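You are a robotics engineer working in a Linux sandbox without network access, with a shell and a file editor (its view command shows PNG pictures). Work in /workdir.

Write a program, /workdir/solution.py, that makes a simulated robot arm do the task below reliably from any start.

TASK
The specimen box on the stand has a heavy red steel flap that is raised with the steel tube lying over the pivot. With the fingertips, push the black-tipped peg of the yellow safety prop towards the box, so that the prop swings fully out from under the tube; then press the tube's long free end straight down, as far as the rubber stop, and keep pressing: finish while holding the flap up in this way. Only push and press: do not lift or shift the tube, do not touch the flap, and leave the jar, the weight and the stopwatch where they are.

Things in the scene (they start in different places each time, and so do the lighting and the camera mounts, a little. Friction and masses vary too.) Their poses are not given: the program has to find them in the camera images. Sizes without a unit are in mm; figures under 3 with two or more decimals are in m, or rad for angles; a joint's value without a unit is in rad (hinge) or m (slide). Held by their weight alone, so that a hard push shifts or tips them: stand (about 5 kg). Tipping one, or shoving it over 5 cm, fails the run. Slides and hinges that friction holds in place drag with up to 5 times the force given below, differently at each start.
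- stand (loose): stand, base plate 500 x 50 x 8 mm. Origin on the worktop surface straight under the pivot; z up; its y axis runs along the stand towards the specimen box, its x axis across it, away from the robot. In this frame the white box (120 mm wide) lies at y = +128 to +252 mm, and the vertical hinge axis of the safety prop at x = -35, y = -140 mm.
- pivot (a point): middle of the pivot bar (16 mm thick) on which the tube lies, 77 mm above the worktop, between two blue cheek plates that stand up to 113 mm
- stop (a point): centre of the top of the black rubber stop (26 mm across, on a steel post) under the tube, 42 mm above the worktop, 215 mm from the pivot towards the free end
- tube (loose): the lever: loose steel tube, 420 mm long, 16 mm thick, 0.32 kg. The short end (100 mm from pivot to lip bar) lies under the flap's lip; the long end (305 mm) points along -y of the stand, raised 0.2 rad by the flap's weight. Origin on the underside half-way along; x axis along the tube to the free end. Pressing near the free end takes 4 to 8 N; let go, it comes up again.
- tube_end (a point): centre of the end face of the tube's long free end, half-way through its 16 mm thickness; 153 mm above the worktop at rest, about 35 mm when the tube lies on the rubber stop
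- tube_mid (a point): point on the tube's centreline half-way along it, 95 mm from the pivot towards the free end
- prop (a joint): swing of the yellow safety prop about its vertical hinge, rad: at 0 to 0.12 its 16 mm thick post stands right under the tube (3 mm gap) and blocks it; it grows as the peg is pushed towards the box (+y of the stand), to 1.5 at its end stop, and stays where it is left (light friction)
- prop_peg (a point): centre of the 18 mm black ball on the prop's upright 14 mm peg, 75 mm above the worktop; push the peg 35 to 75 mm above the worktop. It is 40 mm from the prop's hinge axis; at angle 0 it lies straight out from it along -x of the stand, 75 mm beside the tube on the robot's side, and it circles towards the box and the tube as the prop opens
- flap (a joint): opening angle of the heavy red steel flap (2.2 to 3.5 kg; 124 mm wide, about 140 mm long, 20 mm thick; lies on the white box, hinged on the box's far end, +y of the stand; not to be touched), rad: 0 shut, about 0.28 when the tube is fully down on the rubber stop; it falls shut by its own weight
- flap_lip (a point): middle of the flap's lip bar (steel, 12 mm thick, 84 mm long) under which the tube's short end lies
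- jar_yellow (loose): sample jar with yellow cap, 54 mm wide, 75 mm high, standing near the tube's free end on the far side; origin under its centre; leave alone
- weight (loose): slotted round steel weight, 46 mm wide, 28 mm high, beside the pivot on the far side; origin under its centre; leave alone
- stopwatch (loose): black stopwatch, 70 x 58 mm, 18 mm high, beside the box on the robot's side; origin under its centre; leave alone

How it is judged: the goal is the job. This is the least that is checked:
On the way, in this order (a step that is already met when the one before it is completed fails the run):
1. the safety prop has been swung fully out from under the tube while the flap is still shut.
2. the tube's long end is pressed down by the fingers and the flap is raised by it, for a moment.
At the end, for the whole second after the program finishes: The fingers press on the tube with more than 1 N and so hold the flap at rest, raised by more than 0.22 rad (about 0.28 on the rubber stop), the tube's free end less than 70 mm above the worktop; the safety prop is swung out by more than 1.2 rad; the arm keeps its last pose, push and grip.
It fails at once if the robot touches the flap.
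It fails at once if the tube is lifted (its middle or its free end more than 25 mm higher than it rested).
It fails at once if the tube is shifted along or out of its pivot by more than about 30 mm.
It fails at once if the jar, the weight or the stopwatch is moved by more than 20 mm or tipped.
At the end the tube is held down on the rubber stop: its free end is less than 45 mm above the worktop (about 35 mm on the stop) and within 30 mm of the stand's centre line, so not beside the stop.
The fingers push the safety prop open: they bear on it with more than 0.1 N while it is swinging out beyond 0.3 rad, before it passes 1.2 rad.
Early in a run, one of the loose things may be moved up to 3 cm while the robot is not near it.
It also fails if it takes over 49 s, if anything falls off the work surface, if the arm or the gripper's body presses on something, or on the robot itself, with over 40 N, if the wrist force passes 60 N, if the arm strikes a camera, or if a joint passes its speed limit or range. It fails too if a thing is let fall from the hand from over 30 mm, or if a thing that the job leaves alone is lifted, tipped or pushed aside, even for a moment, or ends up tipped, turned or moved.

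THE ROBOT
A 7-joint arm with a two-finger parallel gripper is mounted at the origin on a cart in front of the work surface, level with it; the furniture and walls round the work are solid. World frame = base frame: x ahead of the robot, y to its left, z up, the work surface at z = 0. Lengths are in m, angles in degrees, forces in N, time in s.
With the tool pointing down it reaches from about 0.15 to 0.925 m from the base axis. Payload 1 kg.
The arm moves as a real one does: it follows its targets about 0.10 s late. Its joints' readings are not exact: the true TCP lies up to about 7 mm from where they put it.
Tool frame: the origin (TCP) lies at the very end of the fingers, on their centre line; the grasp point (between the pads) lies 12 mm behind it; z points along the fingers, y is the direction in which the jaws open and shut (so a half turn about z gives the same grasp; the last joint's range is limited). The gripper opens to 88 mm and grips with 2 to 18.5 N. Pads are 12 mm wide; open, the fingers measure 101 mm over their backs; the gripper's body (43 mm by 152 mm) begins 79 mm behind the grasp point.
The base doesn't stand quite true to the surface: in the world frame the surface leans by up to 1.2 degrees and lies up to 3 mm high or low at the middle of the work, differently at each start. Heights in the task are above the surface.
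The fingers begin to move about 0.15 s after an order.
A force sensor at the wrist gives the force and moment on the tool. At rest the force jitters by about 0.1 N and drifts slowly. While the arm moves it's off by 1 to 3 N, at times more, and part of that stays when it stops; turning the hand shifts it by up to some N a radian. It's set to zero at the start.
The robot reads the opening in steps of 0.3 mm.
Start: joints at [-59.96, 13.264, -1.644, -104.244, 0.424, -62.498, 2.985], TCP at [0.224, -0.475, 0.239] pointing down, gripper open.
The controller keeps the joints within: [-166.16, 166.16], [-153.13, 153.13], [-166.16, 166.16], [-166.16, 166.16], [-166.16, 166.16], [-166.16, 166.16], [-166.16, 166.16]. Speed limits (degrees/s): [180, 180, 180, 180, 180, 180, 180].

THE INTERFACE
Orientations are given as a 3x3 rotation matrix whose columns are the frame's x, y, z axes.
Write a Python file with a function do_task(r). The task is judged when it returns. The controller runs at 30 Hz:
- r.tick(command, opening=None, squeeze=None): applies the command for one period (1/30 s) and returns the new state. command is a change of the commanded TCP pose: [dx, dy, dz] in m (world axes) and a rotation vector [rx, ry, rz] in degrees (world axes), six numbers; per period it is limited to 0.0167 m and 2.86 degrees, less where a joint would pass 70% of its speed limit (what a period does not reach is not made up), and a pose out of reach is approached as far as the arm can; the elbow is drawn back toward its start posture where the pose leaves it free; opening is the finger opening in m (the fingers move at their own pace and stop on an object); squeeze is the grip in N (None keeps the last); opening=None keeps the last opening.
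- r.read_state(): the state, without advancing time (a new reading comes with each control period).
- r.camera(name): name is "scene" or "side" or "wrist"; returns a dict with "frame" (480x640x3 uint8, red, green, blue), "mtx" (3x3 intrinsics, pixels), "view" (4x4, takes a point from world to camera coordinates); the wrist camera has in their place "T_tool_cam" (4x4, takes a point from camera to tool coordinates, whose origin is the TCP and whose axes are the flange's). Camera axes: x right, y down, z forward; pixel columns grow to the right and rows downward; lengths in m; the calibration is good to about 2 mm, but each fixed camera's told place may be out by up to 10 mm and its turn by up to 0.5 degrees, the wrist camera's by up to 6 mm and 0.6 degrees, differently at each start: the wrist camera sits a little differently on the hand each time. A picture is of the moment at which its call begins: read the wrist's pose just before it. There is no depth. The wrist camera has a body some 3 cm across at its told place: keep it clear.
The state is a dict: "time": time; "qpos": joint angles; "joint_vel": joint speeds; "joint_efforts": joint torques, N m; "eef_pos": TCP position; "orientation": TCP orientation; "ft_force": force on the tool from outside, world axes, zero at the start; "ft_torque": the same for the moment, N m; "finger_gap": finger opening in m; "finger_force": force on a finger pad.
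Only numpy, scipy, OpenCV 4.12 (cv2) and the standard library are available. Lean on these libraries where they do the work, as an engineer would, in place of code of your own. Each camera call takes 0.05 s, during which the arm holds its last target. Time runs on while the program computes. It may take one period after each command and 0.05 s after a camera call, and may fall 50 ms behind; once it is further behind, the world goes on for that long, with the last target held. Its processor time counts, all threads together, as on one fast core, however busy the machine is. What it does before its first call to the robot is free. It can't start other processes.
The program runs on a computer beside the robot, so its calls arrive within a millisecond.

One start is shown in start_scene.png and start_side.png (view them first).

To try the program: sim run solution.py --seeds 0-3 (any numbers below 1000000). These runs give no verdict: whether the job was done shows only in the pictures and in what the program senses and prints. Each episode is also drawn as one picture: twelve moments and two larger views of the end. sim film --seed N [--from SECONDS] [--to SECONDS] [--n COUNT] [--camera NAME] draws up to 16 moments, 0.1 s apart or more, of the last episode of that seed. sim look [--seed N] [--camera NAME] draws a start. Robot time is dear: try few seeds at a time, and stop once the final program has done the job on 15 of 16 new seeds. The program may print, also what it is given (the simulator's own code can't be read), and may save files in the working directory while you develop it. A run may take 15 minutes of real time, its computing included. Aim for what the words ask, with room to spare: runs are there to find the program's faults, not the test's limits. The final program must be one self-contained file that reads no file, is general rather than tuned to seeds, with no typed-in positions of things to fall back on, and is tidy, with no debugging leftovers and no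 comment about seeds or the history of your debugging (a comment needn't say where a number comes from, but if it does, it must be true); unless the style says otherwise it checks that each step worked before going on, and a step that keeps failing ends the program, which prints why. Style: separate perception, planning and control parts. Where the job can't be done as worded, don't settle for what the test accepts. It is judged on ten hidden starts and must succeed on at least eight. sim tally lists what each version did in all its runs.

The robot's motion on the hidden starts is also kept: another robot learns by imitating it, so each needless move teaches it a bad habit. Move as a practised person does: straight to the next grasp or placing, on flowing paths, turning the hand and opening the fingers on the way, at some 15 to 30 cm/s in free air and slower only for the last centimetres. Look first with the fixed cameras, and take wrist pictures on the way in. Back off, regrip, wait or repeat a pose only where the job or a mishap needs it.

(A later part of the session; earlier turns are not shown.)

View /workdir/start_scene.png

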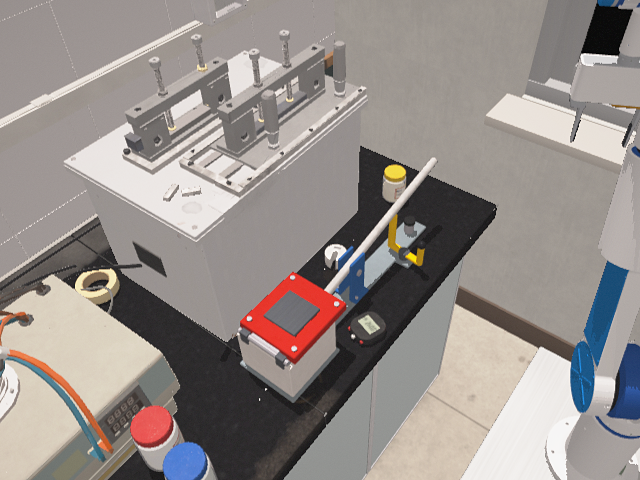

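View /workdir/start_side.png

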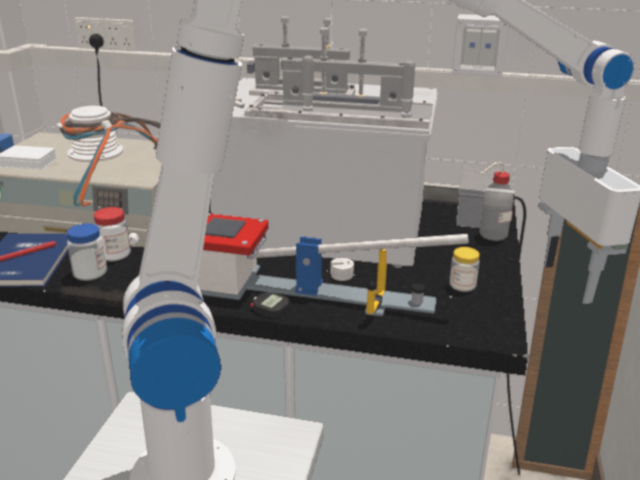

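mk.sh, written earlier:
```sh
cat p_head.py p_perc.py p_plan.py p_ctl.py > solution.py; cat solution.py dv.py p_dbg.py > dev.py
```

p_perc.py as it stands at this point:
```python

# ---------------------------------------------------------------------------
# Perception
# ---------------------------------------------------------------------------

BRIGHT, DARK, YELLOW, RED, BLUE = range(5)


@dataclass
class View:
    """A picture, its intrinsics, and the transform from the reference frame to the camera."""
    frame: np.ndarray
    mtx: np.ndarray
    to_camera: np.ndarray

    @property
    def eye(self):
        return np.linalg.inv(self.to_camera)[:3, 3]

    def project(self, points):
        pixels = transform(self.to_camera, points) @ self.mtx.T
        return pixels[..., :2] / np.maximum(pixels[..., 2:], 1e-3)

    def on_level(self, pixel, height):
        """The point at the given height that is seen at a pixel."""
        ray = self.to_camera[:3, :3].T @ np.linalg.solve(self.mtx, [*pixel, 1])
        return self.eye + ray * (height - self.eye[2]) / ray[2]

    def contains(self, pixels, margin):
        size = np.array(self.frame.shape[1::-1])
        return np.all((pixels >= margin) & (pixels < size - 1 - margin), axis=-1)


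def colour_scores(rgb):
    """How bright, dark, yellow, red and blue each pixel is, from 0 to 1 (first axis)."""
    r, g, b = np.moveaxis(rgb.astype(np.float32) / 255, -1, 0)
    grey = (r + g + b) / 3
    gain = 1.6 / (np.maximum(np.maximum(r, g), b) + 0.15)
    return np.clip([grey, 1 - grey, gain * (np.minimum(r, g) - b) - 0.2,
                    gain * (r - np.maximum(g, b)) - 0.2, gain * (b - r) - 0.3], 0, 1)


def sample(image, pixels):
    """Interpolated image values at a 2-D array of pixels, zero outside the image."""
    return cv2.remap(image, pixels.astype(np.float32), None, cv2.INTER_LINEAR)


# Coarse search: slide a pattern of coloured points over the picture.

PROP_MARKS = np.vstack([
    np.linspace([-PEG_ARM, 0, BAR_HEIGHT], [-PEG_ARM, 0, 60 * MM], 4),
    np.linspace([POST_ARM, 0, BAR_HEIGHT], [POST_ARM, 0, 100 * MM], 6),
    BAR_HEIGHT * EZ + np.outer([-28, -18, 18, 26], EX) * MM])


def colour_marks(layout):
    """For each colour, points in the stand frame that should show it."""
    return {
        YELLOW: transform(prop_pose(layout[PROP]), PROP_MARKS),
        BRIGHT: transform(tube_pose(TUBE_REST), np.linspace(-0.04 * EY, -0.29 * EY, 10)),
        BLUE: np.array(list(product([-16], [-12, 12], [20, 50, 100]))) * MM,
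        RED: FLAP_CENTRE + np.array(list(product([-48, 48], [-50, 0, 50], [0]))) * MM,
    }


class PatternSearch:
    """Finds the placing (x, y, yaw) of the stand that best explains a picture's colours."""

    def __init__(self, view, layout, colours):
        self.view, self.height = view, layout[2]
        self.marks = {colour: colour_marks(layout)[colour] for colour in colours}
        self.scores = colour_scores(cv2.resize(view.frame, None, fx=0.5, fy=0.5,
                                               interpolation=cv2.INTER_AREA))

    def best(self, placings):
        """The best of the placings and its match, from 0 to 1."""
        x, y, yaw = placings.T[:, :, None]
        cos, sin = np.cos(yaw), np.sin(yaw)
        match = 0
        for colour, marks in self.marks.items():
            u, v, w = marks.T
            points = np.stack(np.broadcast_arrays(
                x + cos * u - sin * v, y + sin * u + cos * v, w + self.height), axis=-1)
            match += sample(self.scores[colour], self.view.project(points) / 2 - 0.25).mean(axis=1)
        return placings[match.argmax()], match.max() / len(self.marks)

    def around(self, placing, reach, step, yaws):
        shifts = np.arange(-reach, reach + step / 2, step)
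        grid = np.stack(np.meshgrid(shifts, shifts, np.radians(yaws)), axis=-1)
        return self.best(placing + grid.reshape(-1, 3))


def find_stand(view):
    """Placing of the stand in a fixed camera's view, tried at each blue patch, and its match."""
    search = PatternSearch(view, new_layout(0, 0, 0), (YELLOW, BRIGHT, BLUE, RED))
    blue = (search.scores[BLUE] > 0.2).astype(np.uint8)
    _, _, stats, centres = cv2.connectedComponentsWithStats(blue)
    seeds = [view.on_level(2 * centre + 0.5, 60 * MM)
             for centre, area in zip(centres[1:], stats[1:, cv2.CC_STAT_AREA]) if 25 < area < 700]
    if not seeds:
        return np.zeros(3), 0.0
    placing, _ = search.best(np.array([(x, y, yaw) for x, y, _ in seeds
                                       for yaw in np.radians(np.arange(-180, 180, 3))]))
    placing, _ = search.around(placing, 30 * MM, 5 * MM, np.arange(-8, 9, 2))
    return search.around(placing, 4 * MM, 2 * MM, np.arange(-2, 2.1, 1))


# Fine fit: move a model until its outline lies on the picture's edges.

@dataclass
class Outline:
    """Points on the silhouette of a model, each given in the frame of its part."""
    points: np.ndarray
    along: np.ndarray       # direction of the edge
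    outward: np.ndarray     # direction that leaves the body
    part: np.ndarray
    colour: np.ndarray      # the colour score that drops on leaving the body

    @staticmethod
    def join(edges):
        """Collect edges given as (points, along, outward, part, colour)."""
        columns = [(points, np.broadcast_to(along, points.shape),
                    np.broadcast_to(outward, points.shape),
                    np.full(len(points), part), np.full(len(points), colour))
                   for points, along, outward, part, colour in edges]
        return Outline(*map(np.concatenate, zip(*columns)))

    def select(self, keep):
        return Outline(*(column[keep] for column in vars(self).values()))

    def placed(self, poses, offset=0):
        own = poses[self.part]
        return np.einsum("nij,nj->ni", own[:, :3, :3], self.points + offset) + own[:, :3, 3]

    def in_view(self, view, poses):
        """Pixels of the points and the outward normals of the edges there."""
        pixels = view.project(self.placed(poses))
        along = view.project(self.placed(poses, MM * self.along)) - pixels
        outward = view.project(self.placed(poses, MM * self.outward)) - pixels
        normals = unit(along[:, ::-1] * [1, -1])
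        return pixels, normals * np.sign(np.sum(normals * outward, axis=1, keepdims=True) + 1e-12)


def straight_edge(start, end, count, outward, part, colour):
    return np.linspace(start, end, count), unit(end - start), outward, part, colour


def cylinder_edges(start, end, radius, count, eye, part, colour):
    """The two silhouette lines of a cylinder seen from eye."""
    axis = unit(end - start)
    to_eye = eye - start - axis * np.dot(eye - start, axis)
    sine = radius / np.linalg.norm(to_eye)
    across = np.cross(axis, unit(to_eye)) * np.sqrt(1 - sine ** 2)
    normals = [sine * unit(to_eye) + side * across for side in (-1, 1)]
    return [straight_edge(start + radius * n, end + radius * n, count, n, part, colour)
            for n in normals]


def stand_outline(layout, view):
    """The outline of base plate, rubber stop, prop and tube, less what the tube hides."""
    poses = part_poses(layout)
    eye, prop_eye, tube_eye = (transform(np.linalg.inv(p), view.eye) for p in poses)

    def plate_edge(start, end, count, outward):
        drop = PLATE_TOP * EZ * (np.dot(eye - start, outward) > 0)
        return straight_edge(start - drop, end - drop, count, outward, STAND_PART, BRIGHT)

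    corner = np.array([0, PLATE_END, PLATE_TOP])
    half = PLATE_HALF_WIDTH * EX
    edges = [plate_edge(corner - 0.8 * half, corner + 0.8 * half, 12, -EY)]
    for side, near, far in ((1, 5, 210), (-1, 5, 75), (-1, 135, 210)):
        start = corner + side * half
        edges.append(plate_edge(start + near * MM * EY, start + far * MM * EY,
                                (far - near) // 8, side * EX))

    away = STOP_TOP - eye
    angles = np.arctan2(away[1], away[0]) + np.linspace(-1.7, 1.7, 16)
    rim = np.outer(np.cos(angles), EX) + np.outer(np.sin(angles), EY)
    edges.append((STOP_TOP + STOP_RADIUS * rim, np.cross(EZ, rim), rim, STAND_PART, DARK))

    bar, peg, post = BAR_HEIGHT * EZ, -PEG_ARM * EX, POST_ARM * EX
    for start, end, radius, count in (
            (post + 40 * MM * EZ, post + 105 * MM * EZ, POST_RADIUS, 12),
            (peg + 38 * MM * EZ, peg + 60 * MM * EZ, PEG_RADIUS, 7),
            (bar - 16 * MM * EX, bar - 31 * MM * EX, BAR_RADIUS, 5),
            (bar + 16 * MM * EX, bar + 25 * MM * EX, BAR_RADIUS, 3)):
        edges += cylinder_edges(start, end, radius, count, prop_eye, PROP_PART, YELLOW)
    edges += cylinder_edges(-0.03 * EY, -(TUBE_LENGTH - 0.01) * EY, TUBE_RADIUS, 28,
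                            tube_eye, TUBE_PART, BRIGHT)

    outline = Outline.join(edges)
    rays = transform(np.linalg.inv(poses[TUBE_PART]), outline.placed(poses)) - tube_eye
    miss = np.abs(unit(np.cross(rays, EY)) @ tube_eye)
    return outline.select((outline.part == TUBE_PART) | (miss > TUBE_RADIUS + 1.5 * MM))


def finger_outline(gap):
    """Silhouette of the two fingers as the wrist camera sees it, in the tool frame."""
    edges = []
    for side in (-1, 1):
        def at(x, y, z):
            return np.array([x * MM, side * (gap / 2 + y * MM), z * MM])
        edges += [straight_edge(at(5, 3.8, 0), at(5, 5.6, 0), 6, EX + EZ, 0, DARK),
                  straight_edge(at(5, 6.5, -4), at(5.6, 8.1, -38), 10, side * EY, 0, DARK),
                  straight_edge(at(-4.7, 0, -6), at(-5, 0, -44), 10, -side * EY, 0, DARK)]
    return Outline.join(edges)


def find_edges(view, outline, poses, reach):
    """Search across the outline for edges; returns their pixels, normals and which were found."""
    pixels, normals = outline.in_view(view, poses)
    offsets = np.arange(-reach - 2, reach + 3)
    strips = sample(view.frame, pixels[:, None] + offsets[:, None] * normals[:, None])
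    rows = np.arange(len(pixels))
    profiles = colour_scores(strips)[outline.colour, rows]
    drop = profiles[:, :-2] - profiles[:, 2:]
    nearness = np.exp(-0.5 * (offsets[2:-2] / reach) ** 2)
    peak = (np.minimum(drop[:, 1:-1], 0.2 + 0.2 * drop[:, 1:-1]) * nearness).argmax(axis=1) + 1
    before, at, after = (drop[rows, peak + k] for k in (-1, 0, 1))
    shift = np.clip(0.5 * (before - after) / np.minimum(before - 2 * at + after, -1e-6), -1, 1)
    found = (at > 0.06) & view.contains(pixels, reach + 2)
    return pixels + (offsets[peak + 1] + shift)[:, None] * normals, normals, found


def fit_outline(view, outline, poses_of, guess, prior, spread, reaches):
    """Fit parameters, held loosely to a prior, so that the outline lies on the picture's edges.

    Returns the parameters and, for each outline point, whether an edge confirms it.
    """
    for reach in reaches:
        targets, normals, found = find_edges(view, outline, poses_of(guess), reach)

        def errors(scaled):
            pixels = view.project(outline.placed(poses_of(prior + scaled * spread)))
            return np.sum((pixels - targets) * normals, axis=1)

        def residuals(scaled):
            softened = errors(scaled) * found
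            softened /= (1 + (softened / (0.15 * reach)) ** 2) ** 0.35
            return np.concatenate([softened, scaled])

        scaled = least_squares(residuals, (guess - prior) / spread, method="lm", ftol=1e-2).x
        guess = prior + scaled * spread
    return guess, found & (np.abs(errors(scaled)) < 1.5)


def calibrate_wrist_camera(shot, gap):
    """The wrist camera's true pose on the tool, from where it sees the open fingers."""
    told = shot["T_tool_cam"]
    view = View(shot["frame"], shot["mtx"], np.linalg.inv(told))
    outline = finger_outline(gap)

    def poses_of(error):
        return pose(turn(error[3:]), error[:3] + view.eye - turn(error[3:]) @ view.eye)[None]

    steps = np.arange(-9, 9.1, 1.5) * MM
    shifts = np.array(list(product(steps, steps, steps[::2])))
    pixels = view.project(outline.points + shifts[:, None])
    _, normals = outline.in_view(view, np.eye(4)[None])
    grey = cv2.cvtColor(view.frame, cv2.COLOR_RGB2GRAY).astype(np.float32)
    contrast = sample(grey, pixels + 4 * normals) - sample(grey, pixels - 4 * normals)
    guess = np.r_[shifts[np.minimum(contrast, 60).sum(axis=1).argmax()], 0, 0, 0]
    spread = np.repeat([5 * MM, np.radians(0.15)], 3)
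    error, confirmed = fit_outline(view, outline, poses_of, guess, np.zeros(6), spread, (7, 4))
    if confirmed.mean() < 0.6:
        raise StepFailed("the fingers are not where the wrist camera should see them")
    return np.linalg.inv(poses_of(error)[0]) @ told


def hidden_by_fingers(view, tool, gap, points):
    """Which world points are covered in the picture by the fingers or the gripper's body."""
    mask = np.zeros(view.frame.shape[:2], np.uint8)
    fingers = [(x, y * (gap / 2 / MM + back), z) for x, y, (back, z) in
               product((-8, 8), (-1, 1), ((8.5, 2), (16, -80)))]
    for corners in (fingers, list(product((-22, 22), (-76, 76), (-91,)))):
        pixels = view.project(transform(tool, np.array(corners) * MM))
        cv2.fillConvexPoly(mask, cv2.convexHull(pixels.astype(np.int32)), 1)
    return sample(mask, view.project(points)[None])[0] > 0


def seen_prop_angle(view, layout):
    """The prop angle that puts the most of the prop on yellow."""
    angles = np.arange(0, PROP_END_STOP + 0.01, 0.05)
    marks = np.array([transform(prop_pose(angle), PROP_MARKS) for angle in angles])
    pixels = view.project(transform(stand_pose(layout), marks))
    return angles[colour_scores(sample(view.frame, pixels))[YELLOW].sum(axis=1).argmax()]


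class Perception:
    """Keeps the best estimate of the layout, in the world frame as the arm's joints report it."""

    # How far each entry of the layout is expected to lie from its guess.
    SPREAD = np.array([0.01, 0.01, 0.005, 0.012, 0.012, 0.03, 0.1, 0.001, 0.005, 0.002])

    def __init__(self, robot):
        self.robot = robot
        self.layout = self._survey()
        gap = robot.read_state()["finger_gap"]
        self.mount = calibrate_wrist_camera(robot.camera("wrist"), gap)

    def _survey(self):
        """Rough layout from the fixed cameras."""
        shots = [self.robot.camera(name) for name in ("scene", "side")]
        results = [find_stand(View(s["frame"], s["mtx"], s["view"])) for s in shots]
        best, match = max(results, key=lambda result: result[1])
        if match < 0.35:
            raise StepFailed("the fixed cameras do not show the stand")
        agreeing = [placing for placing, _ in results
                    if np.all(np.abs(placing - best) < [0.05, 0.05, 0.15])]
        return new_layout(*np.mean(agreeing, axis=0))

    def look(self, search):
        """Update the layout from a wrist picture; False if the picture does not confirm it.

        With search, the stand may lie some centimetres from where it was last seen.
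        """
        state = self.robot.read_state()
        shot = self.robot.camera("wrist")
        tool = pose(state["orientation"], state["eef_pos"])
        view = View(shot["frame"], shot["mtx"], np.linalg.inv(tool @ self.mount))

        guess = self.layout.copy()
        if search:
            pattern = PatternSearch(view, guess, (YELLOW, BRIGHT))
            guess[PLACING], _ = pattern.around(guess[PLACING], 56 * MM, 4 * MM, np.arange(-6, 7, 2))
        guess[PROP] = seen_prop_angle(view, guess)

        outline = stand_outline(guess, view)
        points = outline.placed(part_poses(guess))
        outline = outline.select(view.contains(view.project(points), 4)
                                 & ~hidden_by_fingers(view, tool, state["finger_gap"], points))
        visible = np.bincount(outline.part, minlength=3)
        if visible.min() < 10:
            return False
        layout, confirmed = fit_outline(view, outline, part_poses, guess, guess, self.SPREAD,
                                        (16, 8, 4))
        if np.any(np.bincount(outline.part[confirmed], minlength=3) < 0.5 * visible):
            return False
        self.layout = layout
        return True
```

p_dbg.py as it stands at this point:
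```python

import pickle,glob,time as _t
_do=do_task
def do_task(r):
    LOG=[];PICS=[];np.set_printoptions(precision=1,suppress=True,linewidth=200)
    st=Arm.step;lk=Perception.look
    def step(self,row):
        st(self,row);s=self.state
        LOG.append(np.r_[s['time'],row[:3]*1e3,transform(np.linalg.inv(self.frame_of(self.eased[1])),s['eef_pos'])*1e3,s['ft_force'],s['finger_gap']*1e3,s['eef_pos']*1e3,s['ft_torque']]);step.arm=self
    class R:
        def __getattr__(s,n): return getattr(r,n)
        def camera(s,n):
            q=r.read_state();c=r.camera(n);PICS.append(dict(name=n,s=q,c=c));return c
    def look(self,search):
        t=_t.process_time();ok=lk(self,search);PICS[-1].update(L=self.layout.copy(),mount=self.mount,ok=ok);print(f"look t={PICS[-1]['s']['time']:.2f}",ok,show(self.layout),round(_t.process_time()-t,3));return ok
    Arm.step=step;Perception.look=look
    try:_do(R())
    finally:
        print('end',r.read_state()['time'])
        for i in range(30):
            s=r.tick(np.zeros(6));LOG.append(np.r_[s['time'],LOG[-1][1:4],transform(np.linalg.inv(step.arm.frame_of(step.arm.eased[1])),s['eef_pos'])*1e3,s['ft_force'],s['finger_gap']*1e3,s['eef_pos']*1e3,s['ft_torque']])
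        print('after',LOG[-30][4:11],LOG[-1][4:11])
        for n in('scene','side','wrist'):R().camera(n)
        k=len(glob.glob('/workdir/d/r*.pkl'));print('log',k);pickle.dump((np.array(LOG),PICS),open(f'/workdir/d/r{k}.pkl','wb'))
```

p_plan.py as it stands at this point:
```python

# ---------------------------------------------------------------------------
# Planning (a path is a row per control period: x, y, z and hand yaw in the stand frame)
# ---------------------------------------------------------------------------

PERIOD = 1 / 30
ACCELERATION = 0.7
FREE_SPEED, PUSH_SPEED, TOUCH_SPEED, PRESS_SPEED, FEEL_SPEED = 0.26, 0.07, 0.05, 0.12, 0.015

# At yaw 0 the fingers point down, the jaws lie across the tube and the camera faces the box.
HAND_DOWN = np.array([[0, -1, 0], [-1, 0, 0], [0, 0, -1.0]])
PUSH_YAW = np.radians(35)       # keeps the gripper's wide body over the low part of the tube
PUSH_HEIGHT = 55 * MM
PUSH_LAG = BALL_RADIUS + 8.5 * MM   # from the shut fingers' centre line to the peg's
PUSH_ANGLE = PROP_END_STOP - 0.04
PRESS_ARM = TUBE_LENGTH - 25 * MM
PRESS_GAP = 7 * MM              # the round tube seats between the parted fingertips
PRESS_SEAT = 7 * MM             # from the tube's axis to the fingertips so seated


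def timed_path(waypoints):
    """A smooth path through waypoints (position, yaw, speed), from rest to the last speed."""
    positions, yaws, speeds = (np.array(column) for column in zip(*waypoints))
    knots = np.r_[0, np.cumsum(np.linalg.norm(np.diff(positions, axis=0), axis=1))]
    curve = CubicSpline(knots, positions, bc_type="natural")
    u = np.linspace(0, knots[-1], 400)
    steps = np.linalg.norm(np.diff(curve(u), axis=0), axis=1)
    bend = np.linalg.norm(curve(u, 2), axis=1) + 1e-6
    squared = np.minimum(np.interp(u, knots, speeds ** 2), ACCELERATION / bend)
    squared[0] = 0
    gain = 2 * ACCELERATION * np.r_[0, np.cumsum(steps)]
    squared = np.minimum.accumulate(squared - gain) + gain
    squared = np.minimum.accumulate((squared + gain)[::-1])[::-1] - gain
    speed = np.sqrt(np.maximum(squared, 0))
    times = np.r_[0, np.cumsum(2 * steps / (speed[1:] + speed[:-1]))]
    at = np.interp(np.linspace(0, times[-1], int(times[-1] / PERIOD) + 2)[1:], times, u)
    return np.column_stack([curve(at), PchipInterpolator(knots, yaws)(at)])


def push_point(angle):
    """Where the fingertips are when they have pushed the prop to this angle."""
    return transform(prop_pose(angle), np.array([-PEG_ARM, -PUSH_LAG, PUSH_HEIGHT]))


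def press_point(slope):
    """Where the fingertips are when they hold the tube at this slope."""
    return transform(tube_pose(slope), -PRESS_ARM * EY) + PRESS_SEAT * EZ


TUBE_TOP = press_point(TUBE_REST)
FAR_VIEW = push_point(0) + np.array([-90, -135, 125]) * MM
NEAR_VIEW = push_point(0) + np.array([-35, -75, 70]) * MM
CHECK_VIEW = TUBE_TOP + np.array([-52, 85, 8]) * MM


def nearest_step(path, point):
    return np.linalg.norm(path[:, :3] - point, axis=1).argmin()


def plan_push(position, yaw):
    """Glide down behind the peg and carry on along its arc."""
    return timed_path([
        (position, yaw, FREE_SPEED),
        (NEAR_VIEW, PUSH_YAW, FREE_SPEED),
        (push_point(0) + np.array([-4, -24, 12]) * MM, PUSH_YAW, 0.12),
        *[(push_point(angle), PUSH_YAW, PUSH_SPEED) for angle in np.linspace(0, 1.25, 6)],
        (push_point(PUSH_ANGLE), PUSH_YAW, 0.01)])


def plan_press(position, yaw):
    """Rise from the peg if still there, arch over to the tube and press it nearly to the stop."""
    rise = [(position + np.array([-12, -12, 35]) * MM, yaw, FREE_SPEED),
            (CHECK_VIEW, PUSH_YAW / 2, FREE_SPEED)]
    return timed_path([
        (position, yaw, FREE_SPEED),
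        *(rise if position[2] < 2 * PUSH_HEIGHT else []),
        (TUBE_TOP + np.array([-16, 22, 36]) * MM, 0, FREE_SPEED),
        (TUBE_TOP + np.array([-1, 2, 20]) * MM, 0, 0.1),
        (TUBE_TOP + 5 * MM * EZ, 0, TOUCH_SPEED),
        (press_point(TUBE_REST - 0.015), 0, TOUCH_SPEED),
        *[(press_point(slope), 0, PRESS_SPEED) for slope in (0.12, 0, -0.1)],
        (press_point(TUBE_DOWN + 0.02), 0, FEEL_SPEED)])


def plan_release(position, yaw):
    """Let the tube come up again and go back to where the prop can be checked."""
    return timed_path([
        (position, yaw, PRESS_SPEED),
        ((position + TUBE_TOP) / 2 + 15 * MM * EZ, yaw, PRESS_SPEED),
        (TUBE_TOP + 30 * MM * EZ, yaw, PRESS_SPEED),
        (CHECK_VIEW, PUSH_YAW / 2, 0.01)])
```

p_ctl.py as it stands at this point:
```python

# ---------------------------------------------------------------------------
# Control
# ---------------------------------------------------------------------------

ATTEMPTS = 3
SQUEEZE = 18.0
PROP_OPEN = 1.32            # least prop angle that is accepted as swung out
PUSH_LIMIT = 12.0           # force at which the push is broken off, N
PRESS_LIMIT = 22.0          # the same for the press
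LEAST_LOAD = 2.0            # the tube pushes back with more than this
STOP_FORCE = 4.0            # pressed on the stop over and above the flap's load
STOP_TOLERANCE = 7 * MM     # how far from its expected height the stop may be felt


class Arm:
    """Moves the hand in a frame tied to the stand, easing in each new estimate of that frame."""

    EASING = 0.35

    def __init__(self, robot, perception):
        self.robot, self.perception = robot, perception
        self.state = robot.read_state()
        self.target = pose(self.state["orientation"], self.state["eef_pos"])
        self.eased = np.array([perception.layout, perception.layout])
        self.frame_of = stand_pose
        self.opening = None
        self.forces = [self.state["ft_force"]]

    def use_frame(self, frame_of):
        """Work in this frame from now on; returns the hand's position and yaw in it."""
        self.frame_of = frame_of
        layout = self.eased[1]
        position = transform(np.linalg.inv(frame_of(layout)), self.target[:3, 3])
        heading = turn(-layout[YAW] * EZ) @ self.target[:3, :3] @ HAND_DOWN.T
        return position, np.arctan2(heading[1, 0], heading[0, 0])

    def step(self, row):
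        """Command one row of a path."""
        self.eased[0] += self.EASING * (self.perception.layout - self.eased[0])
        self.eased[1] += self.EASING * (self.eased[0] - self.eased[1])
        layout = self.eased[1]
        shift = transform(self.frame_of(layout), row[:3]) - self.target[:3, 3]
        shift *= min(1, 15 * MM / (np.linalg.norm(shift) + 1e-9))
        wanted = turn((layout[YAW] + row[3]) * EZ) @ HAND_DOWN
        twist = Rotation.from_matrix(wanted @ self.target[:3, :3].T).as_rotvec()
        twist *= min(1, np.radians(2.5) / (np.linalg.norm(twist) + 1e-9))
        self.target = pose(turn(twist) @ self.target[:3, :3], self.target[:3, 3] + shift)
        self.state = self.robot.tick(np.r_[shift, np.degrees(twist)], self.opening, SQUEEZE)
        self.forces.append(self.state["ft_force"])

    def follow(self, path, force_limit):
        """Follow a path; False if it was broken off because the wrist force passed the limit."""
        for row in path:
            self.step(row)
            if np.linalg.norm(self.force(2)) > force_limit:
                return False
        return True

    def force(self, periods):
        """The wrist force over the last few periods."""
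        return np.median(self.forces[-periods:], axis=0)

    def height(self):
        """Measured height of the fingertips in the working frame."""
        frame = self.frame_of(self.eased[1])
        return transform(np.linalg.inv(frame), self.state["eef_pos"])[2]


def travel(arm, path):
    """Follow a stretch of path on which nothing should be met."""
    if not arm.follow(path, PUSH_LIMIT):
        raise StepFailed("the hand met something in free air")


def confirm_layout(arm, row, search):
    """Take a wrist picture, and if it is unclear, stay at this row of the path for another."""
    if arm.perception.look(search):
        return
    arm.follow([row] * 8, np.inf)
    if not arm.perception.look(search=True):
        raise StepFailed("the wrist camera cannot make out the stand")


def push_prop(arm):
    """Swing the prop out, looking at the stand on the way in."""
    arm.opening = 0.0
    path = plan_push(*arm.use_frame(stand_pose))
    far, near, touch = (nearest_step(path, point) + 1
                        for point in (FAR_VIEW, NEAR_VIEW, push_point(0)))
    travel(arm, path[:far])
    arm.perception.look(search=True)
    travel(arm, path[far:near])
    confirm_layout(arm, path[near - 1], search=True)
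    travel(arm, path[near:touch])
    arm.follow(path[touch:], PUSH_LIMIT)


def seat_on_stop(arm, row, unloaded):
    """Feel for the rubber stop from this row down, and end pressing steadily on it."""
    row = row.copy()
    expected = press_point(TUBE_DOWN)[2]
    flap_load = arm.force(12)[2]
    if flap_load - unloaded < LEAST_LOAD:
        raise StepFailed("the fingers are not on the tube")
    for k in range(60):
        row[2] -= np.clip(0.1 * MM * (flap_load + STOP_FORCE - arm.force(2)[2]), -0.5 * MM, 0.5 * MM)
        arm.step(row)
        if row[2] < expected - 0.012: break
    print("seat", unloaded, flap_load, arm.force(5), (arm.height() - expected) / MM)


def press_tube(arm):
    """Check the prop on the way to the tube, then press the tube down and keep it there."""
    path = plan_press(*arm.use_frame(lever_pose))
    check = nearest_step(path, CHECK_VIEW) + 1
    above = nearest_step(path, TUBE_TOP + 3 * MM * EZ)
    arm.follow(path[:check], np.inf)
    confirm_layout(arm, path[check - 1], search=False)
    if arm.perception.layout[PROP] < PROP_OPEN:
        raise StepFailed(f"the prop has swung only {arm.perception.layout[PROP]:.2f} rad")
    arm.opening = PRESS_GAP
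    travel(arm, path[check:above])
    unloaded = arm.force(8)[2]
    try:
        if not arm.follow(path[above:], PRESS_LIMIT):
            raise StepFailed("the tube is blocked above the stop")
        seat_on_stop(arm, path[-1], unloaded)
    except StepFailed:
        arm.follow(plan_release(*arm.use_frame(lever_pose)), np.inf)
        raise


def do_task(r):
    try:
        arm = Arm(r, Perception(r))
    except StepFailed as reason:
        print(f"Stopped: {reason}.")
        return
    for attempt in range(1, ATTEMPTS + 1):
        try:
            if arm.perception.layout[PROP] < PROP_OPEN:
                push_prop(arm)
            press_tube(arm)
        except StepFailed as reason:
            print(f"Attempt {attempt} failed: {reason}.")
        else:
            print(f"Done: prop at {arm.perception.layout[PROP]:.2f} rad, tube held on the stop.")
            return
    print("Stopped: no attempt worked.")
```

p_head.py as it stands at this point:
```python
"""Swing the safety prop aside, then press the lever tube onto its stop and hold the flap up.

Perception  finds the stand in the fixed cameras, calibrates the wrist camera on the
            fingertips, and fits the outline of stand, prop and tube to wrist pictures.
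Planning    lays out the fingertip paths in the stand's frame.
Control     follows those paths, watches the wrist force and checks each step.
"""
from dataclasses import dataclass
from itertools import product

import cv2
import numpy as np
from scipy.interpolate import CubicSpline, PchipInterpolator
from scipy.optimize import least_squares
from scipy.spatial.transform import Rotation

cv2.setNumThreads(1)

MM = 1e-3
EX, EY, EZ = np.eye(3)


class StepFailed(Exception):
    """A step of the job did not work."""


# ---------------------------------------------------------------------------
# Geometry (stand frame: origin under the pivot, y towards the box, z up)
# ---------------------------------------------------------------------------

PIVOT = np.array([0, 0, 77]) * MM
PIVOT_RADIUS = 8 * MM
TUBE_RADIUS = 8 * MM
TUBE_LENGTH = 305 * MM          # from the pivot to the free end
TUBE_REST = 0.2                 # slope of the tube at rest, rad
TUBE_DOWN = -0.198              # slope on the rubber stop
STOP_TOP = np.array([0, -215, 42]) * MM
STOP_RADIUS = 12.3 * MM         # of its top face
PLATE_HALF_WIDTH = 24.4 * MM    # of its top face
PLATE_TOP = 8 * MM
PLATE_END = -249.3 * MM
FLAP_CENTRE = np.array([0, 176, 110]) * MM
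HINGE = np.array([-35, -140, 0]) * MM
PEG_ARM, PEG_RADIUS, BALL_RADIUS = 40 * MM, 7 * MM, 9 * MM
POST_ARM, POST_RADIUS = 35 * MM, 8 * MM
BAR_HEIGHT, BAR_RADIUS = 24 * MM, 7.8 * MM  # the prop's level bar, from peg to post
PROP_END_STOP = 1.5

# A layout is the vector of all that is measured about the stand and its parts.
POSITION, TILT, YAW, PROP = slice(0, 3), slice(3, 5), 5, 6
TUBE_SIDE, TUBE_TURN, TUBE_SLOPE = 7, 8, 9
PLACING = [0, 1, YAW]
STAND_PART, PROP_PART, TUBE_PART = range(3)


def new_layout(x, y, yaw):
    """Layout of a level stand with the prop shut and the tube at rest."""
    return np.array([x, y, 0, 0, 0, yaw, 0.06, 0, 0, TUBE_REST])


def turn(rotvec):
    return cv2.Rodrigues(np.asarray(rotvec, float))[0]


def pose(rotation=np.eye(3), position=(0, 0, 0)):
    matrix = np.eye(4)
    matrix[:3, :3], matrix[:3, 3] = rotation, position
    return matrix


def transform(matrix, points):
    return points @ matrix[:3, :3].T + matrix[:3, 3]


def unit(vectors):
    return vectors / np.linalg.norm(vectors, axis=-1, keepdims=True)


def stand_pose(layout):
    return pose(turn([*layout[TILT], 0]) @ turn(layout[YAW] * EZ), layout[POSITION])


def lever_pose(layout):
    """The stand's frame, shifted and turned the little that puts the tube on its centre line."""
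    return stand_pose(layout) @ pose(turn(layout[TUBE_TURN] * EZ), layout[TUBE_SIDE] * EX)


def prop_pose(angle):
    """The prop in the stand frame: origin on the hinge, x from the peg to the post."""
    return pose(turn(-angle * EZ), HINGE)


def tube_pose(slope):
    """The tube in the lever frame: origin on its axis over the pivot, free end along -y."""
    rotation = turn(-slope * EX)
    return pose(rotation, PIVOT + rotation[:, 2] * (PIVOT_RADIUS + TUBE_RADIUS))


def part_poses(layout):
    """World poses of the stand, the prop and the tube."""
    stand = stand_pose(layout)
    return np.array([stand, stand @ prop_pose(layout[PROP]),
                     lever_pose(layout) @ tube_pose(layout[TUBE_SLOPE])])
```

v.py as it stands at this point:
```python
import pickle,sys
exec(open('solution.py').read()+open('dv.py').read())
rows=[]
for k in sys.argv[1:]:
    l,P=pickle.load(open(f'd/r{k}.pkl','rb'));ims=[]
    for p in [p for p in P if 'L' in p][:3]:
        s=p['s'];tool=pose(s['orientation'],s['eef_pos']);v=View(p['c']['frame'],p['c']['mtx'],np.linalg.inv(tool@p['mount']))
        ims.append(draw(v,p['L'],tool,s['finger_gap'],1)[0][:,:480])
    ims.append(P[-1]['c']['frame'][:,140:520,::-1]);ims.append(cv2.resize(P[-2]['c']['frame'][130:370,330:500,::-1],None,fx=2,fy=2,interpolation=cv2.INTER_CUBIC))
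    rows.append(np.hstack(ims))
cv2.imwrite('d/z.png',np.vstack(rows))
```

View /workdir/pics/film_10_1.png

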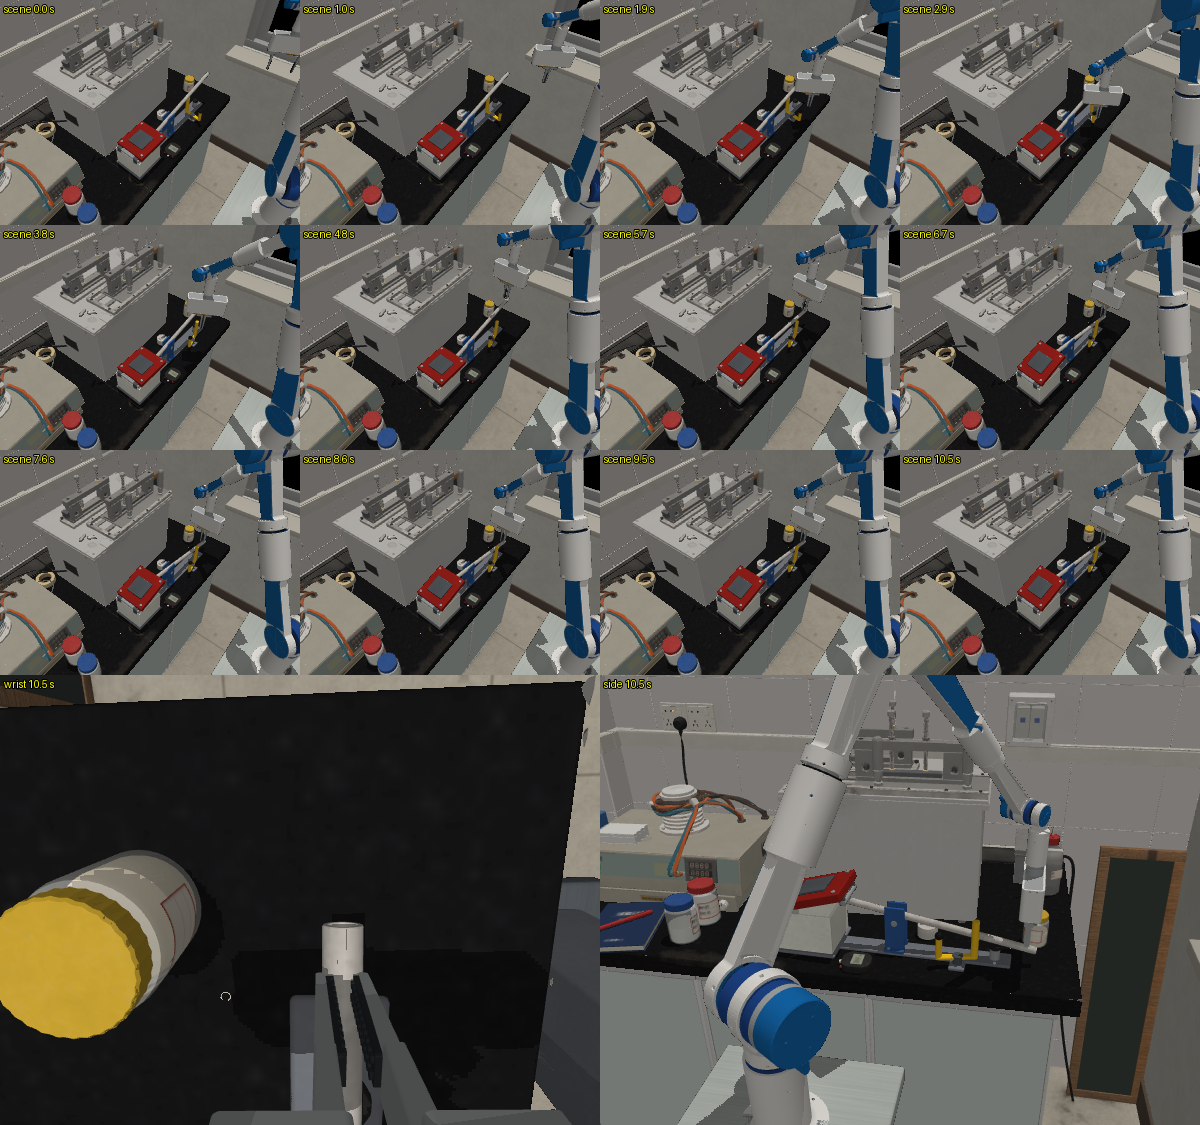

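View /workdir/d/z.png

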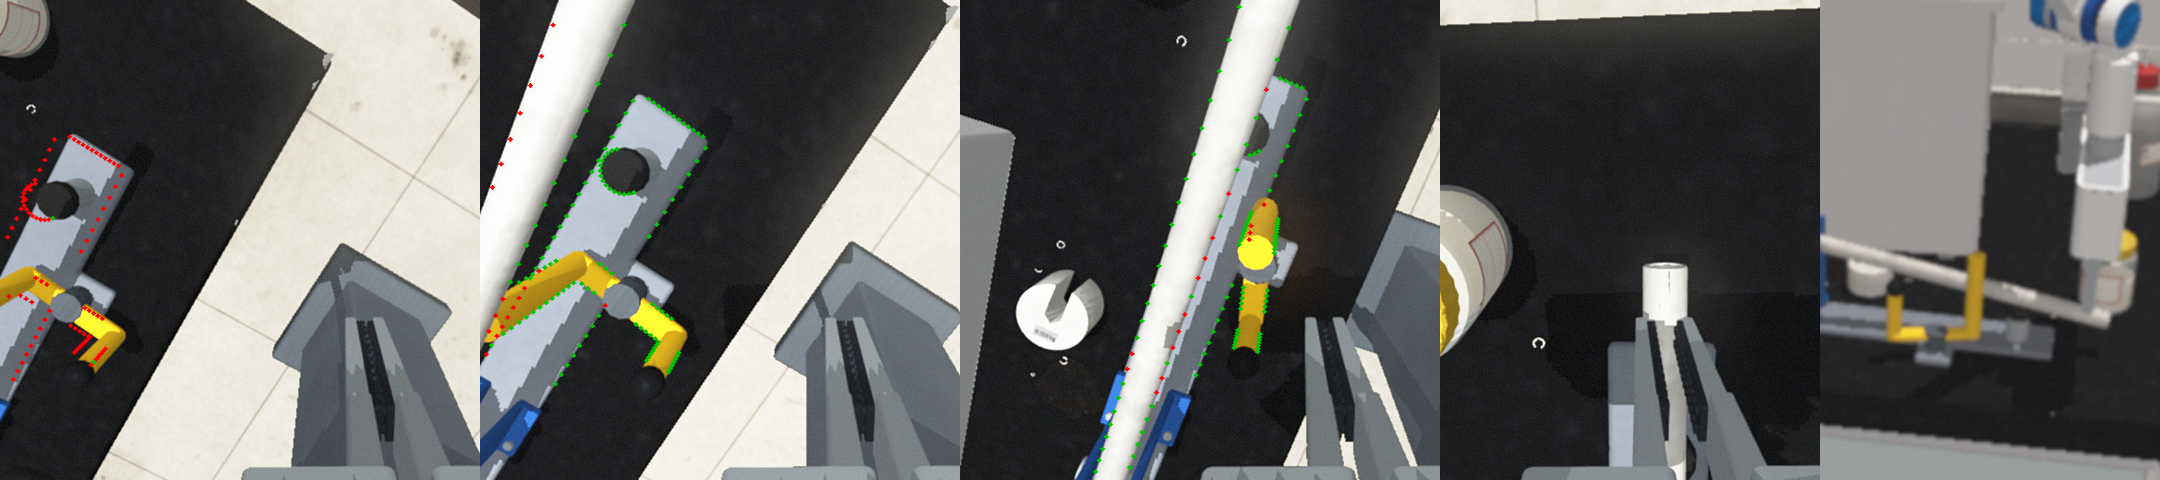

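```bash
cd /workdir; python3 - <<'E'
def rep(s,a,b):
    assert s.count(a)==1,a
    return s.replace(a,b)
s=open('p_perc.py').read()
s=rep(s,"""        BRIGHT: transform(tube_pose(TUBE_REST), np.linspace(-0.04 * EY, -0.29 * EY, 10)),
""","""        BRIGHT: np.vstack([transform(tube_pose(TUBE_REST), np.linspace(-0.04 * EY, -0.29 * EY, 8)),
                           np.array(list(product([-20, 20], [-244, -185], [8]))) * MM]),
        DARK: np.array([*product([-31, 31], [-244, -185], [0]), (0, -256, 0), STOP_TOP / MM]) * MM,
""")
s=rep(s,"(np.abs(errors(scaled)) < 1.5)","(np.abs(errors(scaled)) < 0.5 * reach)")
a=s.index("    def look(self")
s=s[:a]+'''    def look(self, needed, search_angles=()):
        """Update the layout from a wrist picture; False unless it confirms the needed parts.

        Given prop angles to try, the stand is first searched for some centimetres around.
        """
        state = self.robot.read_state()
        shot = self.robot.camera("wrist")
        tool = pose(state["orientation"], state["eef_pos"])
        view = View(shot["frame"], shot["mtx"], np.linalg.inv(tool @ self.mount))

        guess = self.layout.copy()
        if search_angles:
            guess[PLACING] = search_nearby(view, guess, search_angles)
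        guess[PROP] = seen_prop_angle(view, guess)

        outline = stand_outline(guess, view)
        points = outline.placed(part_poses(guess))
        outline = outline.select(view.contains(view.project(points), 8)
                                 & ~hidden_by_fingers(view, tool, state["finger_gap"], points))
        visible = np.bincount(outline.part, minlength=3)[needed]
        if visible.min() < 10:
            return False
        layout, confirmed = fit_outline(view, outline, part_poses, guess, guess, self.SPREAD,
                                        (18, 10, 5))
        if np.any(np.bincount(outline.part[confirmed], minlength=3)[needed] < 0.55 * visible):
            return False
        self.layout = layout
        return True

'''
s=rep(s,'''

# Fine fit:''','''

def search_nearby(view, layout, prop_angles):
    """Placing of the stand in a wrist view, near the layout's, for the best of the prop angles."""
    results = []
    for angle in prop_angles:
        trial = layout.copy()
        trial[PROP] = angle
        search = PatternSearch(view, trial, (YELLOW, BRIGHT, DARK))
        placing, _ = search.around(layout[PLACING], 60 * MM, 5 * MM, (-4, 0, 4))
        results.append(search.around(placing, 10 * MM, 2 * MM, np.arange(-4, 4.1, 1)))
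    return max(results, key=lambda result: result[1])[0]


# Fine fit:''')
open('p_perc.py','w').write(s)

s=open('p_plan.py').read()
s=rep(s,"FREE_SPEED, PUSH_SPEED, TOUCH_SPEED, PRESS_SPEED, FEEL_SPEED = 0.26, 0.07, 0.05, 0.12, 0.015","FREE_SPEED, PRESS_SPEED, PUSH_SPEED, TOUCH_SPEED, FEEL_SPEED = 0.26, 0.12, 0.07, 0.05, 0.018")
s=rep(s,"PUSH_LAG = BALL_RADIUS + 8.5 * MM ","PUSH_LAG = BALL_RADIUS + 6 * MM ")
s=rep(s,"PUSH_ANGLE = PROP_END_STOP - 0.04\n","")
s=rep(s,"FAR_VIEW = push_point(0) + np.array([-90, -135, 125]) * MM\nNEAR_VIEW = push_point(0) + np.array([-35, -75, 70]) * MM","APPROACH_VIEW = push_point(0) + np.array([-30, -75, 70]) * MM")
s=rep(s,"(NEAR_VIEW,","(APPROACH_VIEW,")
s=rep(s,"and carry on along its arc.","and carry on along its arc, slowing for the end stop.")
s=rep(s,"""np.linspace(0, 1.25, 6)],
        (push_point(PUSH_ANGLE), PUSH_YAW, 0.01)])""","""np.linspace(0, 1.25, 6)],
        (push_point(PROP_END_STOP), PUSH_YAW, FEEL_SPEED),
        (push_point(PROP_END_STOP + 0.2), PUSH_YAW, FEEL_SPEED)])""")
s=rep(s,"(press_point(TUBE_DOWN + 0.02), 0, FEEL_SPEED)","(press_point(TUBE_DOWN), 0, FEEL_SPEED)")
s=rep(s,"press it nearly to the stop","press it down to the stop")
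open('p_plan.py','w').write(s)

s=open('p_ctl.py').read()
a=s.index("ATTEMPTS = 3");b=s.index("class Arm")
s=s[:a]+'''ATTEMPTS = 3
SQUEEZE = 18.0
PROP_OPEN = 1.3             # least prop angle that is accepted as swung out, rad
PUSH_LIMIT = 14.0           # wrist force at which a move or the push is broken off, N
PRESS_LIMIT = 22.0          # the same for the press
LEAST_LOAD = 1.5            # the tube pushes back with more than this
END_STOP_RISE = 2.0         # rise in force that tells the prop is at its end stop
STOP_RISE = 3.0             # and that the tube is on the rubber stop
STOP_TOLERANCE = 8 * MM     # how far from its expected height the rubber stop may be felt


'''+s[b:]
a=s.index("def confirm_layout");b=s.index("def do_task")
s=s[:a]+'''def confirm_layout(arm, row, needed, search_angles=()):
    """Take a wrist picture; if it is unclear, halt at this row of the path and search widely."""
    if arm.perception.look(needed, search_angles):
        return
    arm.follow([row] * 8, np.inf)
    if not arm.perception.look(needed, (PROP_SHUT, PROP_END_STOP / 2, PROP_END_STOP)):
        raise StepFailed("the wrist camera cannot make out the stand")


def push_prop(arm):
    """Swing the prop out to its end stop, looking at the stand on the way in."""
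    arm.opening = 0.0
    path = plan_push(*arm.use_frame(stand_pose))
    view, touch, feel = (nearest_step(path, point) + 1 for point in
                         (APPROACH_VIEW, push_point(0), push_point(PROP_END_STOP - 0.05)))
    travel(arm, path[:view])
    confirm_layout(arm, path[view - 1], [STAND_PART, PROP_PART], (arm.perception.layout[PROP],))
    travel(arm, path[view:touch])
    if not arm.follow(path[touch:feel], PUSH_LIMIT):
        return
    against = -(stand_pose(arm.perception.layout) @ prop_pose(PROP_END_STOP))[:3, 1]
    drag = arm.force(4) @ against
    for row in path[feel:]:
        arm.step(row)
        if arm.force(2) @ against > drag + END_STOP_RISE:
            return


def seat_on_stop(arm, row, unloaded):
    """Feel for the rubber stop from this row down, and end pressing steadily on it."""
    row = row.copy()
    stop_height = press_point(TUBE_DOWN)[2]
    flap_load = arm.force(10)[2]
    if flap_load - unloaded < LEAST_LOAD:
        raise StepFailed("the fingers are not on the tube")
    steady = 0
    while steady < 6:
        if arm.force(2)[2] > flap_load + STOP_RISE:
            steady += 1
        else:
            steady = 0
            row[2] -= FEEL_SPEED * PERIOD
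        arm.step(row)
        if arm.height() < stop_height - STOP_TOLERANCE or row[2] < stop_height - 25 * MM:
            raise StepFailed("the tube did not meet the rubber stop")
    if arm.height() > stop_height + STOP_TOLERANCE:
        raise StepFailed("the tube sticks above the rubber stop")


def press_tube(arm):
    """Check the prop on the way to the tube, then press the tube down and keep it there."""
    path = plan_press(*arm.use_frame(lever_pose))
    view, above = (nearest_step(path, point) + 1 for point in (CHECK_VIEW, TUBE_TOP + 3 * MM * EZ))
    arm.follow(path[:view], PRESS_LIMIT)
    confirm_layout(arm, path[view - 1], [STAND_PART, PROP_PART, TUBE_PART])
    if arm.perception.layout[PROP] < PROP_OPEN:
        raise StepFailed(f"the prop has swung only {arm.perception.layout[PROP]:.2f} rad")
    arm.opening = PRESS_GAP
    travel(arm, path[view:above])
    unloaded = arm.force(8)[2]
    try:
        if not arm.follow(path[above:], PRESS_LIMIT):
            raise StepFailed("the tube is blocked above the rubber stop")
        seat_on_stop(arm, path[-1], unloaded)
    except StepFailed:
        arm.follow(plan_release(*arm.use_frame(lever_pose)), np.inf)
        raise


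'''+s[b:]
open('p_ctl.py','w').write(s)
s=open('p_head.py').read()
s=rep(s,"PROP_END_STOP = 1.5","PROP_SHUT, PROP_END_STOP = 0.06, 1.5");s=rep(s,"yaw, 0.06, 0","yaw, PROP_SHUT, 0")
open('p_head.py','w').write(s)
s=open('p_dbg.py').read()
s=s.replace("look(self,search)","look(self,*a)").replace("lk(self,search)","lk(self,*a)")
open('p_dbg.py','w').write(s)
E
cat > pl.py <<'E'
import pickle,sys,numpy as np,cv2
rows=[];df=[]
for k in sys.argv[1:]:
    l,P=pickle.load(open(f'd/r{k}.pkl','rb'));im=np.full((240,1500,3),255,'u1')
    v=np.r_[0,np.linalg.norm(np.diff(l[:,11:14],axis=0),axis=1)/np.diff(l[:,0])]
    for f in range(-10,20,5): cv2.line(im,(0,160-8*f),(1500,160-8*f),(220,)*3)
    for t in range(20): cv2.line(im,(t*170,0),(t*170,240),(220,)*3)
    for y,c in((l[:,7],(0,0,255)),(l[:,8],(0,160,0)),(l[:,9],(255,0,0)),(v/20,(0,0,0))): cv2.polylines(im,[np.c_[l[:,0]*170,160-8*y].astype('i4')],0,c,1,cv2.LINE_AA)
    a=cv2.absdiff(P[0]['c']['frame'],P[-3]['c']['frame'])[150:390,230:490]
    rows.append(np.hstack([im,cv2.convertScaleAbs(a,alpha=2)]))
cv2.imwrite('d/w.png',np.vstack(rows))
E
sh mk.sh; sim run dev.py --seeds 2-5; python3 v.py 1 2 3 4; python3 pl.py 1 2 3 4
```

View /workdir/d/w.png

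```text
seed 2: ran (9.48 s)
  peaks (forces smoothed over 0.04 s; joint_speed as a share of its limit): {'wrist_N': 19.76, 'joint_speed': 0.25}
  printed:
    look t=1.45 True hinge [ 464.5 -220.    56.3] press [ 488.4 -354.8  143.1] tilt/yaw [ 0.7  0.2 -5. ] prop 0.045 side 0.0 turn 0.02 slope 0.2009 0.113
    look t=4.23 False hinge [ 464.5 -220.    56.3] press [ 488.4 -354.8  143.1] tilt/yaw [ 0.7  0.2 -5. ] prop 0.045 side 0.0 turn 0.02 slope 0.2009 0.093
    look t=4.55 True hinge [ 464.3 -220.7   59.2] press [ 487.7 -354.9  146.6] tilt/yaw [ 0.4  0.4 -4.9] prop 1.494 side -0.5 turn -0.10 slope 0.2010 0.118
    Done: prop at 1.49 rad, tube held on the stop.
    end 7.0333
    after [   0.9 -278.9   44.3   -2.3    3.    16.7    6.9] [   1.1 -278.9   44.2   -2.9    3.7   19.1    6.9]
    log 4
seed 3: ran (9.27 s)
  peaks (forces smoothed over 0.04 s; joint_speed as a share of its limit): {'wrist_N': 19.47, 'joint_speed': 0.27}
  printed:
    look t=1.38 True hinge [ 470.9 -232.1   55.3] press [ 509.3 -362.8  143.2] tilt/yaw [ 0.5 -0.8  2. ] prop -0.002 side -0.3 turn 0.09 slope 0.2005 0.142
    look t=4.23 True hinge [ 471.5 -233.1   58.1] press [ 508.9 -364.3  145.4] tilt/yaw [ 0.8 -1.   2. ] prop 1.500 side -0.5 turn -0.04 slope 0.2005 0.09
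    Done: prop at 1.50 rad, tube held on the stop.
    end 6.8167
    after [   2.7 -280.6   45.2   -2.6    2.4   16.     6.9] [   2.9 -280.6   45.1   -2.9    2.8   18.6    6.9]
    log 1
seed 4: ran (9.2 s)
  peaks (forces smoothed over 0.04 s; joint_speed as a share of its limit): {'wrist_N': 21.57, 'joint_speed': 0.26}
  printed:
    look t=1.45 True hinge [ 471.9 -194.2   63.1] press [ 511.5 -325.1  150.4] tilt/yaw [0.4 0.6 1.1] prop 0.072 side 0.3 turn 0.18 slope 0.2008 0.123
    look t=4.43 True hinge [ 476.9 -195.8   65.1] press [ 516.8 -327.1  151.1] tilt/yaw [0.7 1.4 1.6] prop 1.492 side -0.4 turn -0.11 slope 0.2005 0.071
    Done: prop at 1.49 rad, tube held on the stop.
    end 6.75
    after [   1.3 -279.9   48.8   -3.     0.4   20.     6.9] [   1.6 -279.9   48.7   -2.7    0.4   21.     6.9]
    log 2
seed 5: ran (9.2 s)
  peaks (forces smoothed over 0.04 s; joint_speed as a share of its limit): {'wrist_N': 20.68, 'joint_speed': 0.25}
  printed:
    look t=1.55 True hinge [ 459.8 -168.6   57.2] press [ 488.1 -302.9  143.4] tilt/yaw [ 0.9  0.3 -3.1] prop 0.037 side -0.0 turn 0.00 slope 0.2008 0.107
    look t=4.23 True hinge [ 460.1 -169.4   59.5] press [ 488.6 -304.1  145. ] tilt/yaw [ 1.2  0.5 -3. ] prop 1.489 side 0.0 turn -0.05 slope 0.2010 0.087
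    Done: prop at 1.49 rad, tube held on the stop.
    end 6.75
    after [   2.8 -279.5   45.9   -1.8    2.3   17.2    6.9] [   3.1 -279.5   45.7   -2.1    2.8   19.5    6.9]
    log 3
seed 2 drawn, picture: /workdir/pics/film_14_2.png
seed 3 drawn, picture: /workdir/pics/film_14_3.png
seed 4 drawn, picture: /workdir/pics/film_14_4.png
seed 5 drawn, picture: /workdir/pics/film_14_5.png
4 run
Traceback (most recent call last):
  File "/workdir/v.py", line 11, in <module>
    cv2.imwrite('d/z.png',np.vstack(rows))
                          ~~~~~~~~~^^^^^^
ValueError: all the input array dimensions except for the concatenation axis must match exactly, but along dimension 1, the array at index 0 has size 1680 and the array at index 3 has size 2160
```

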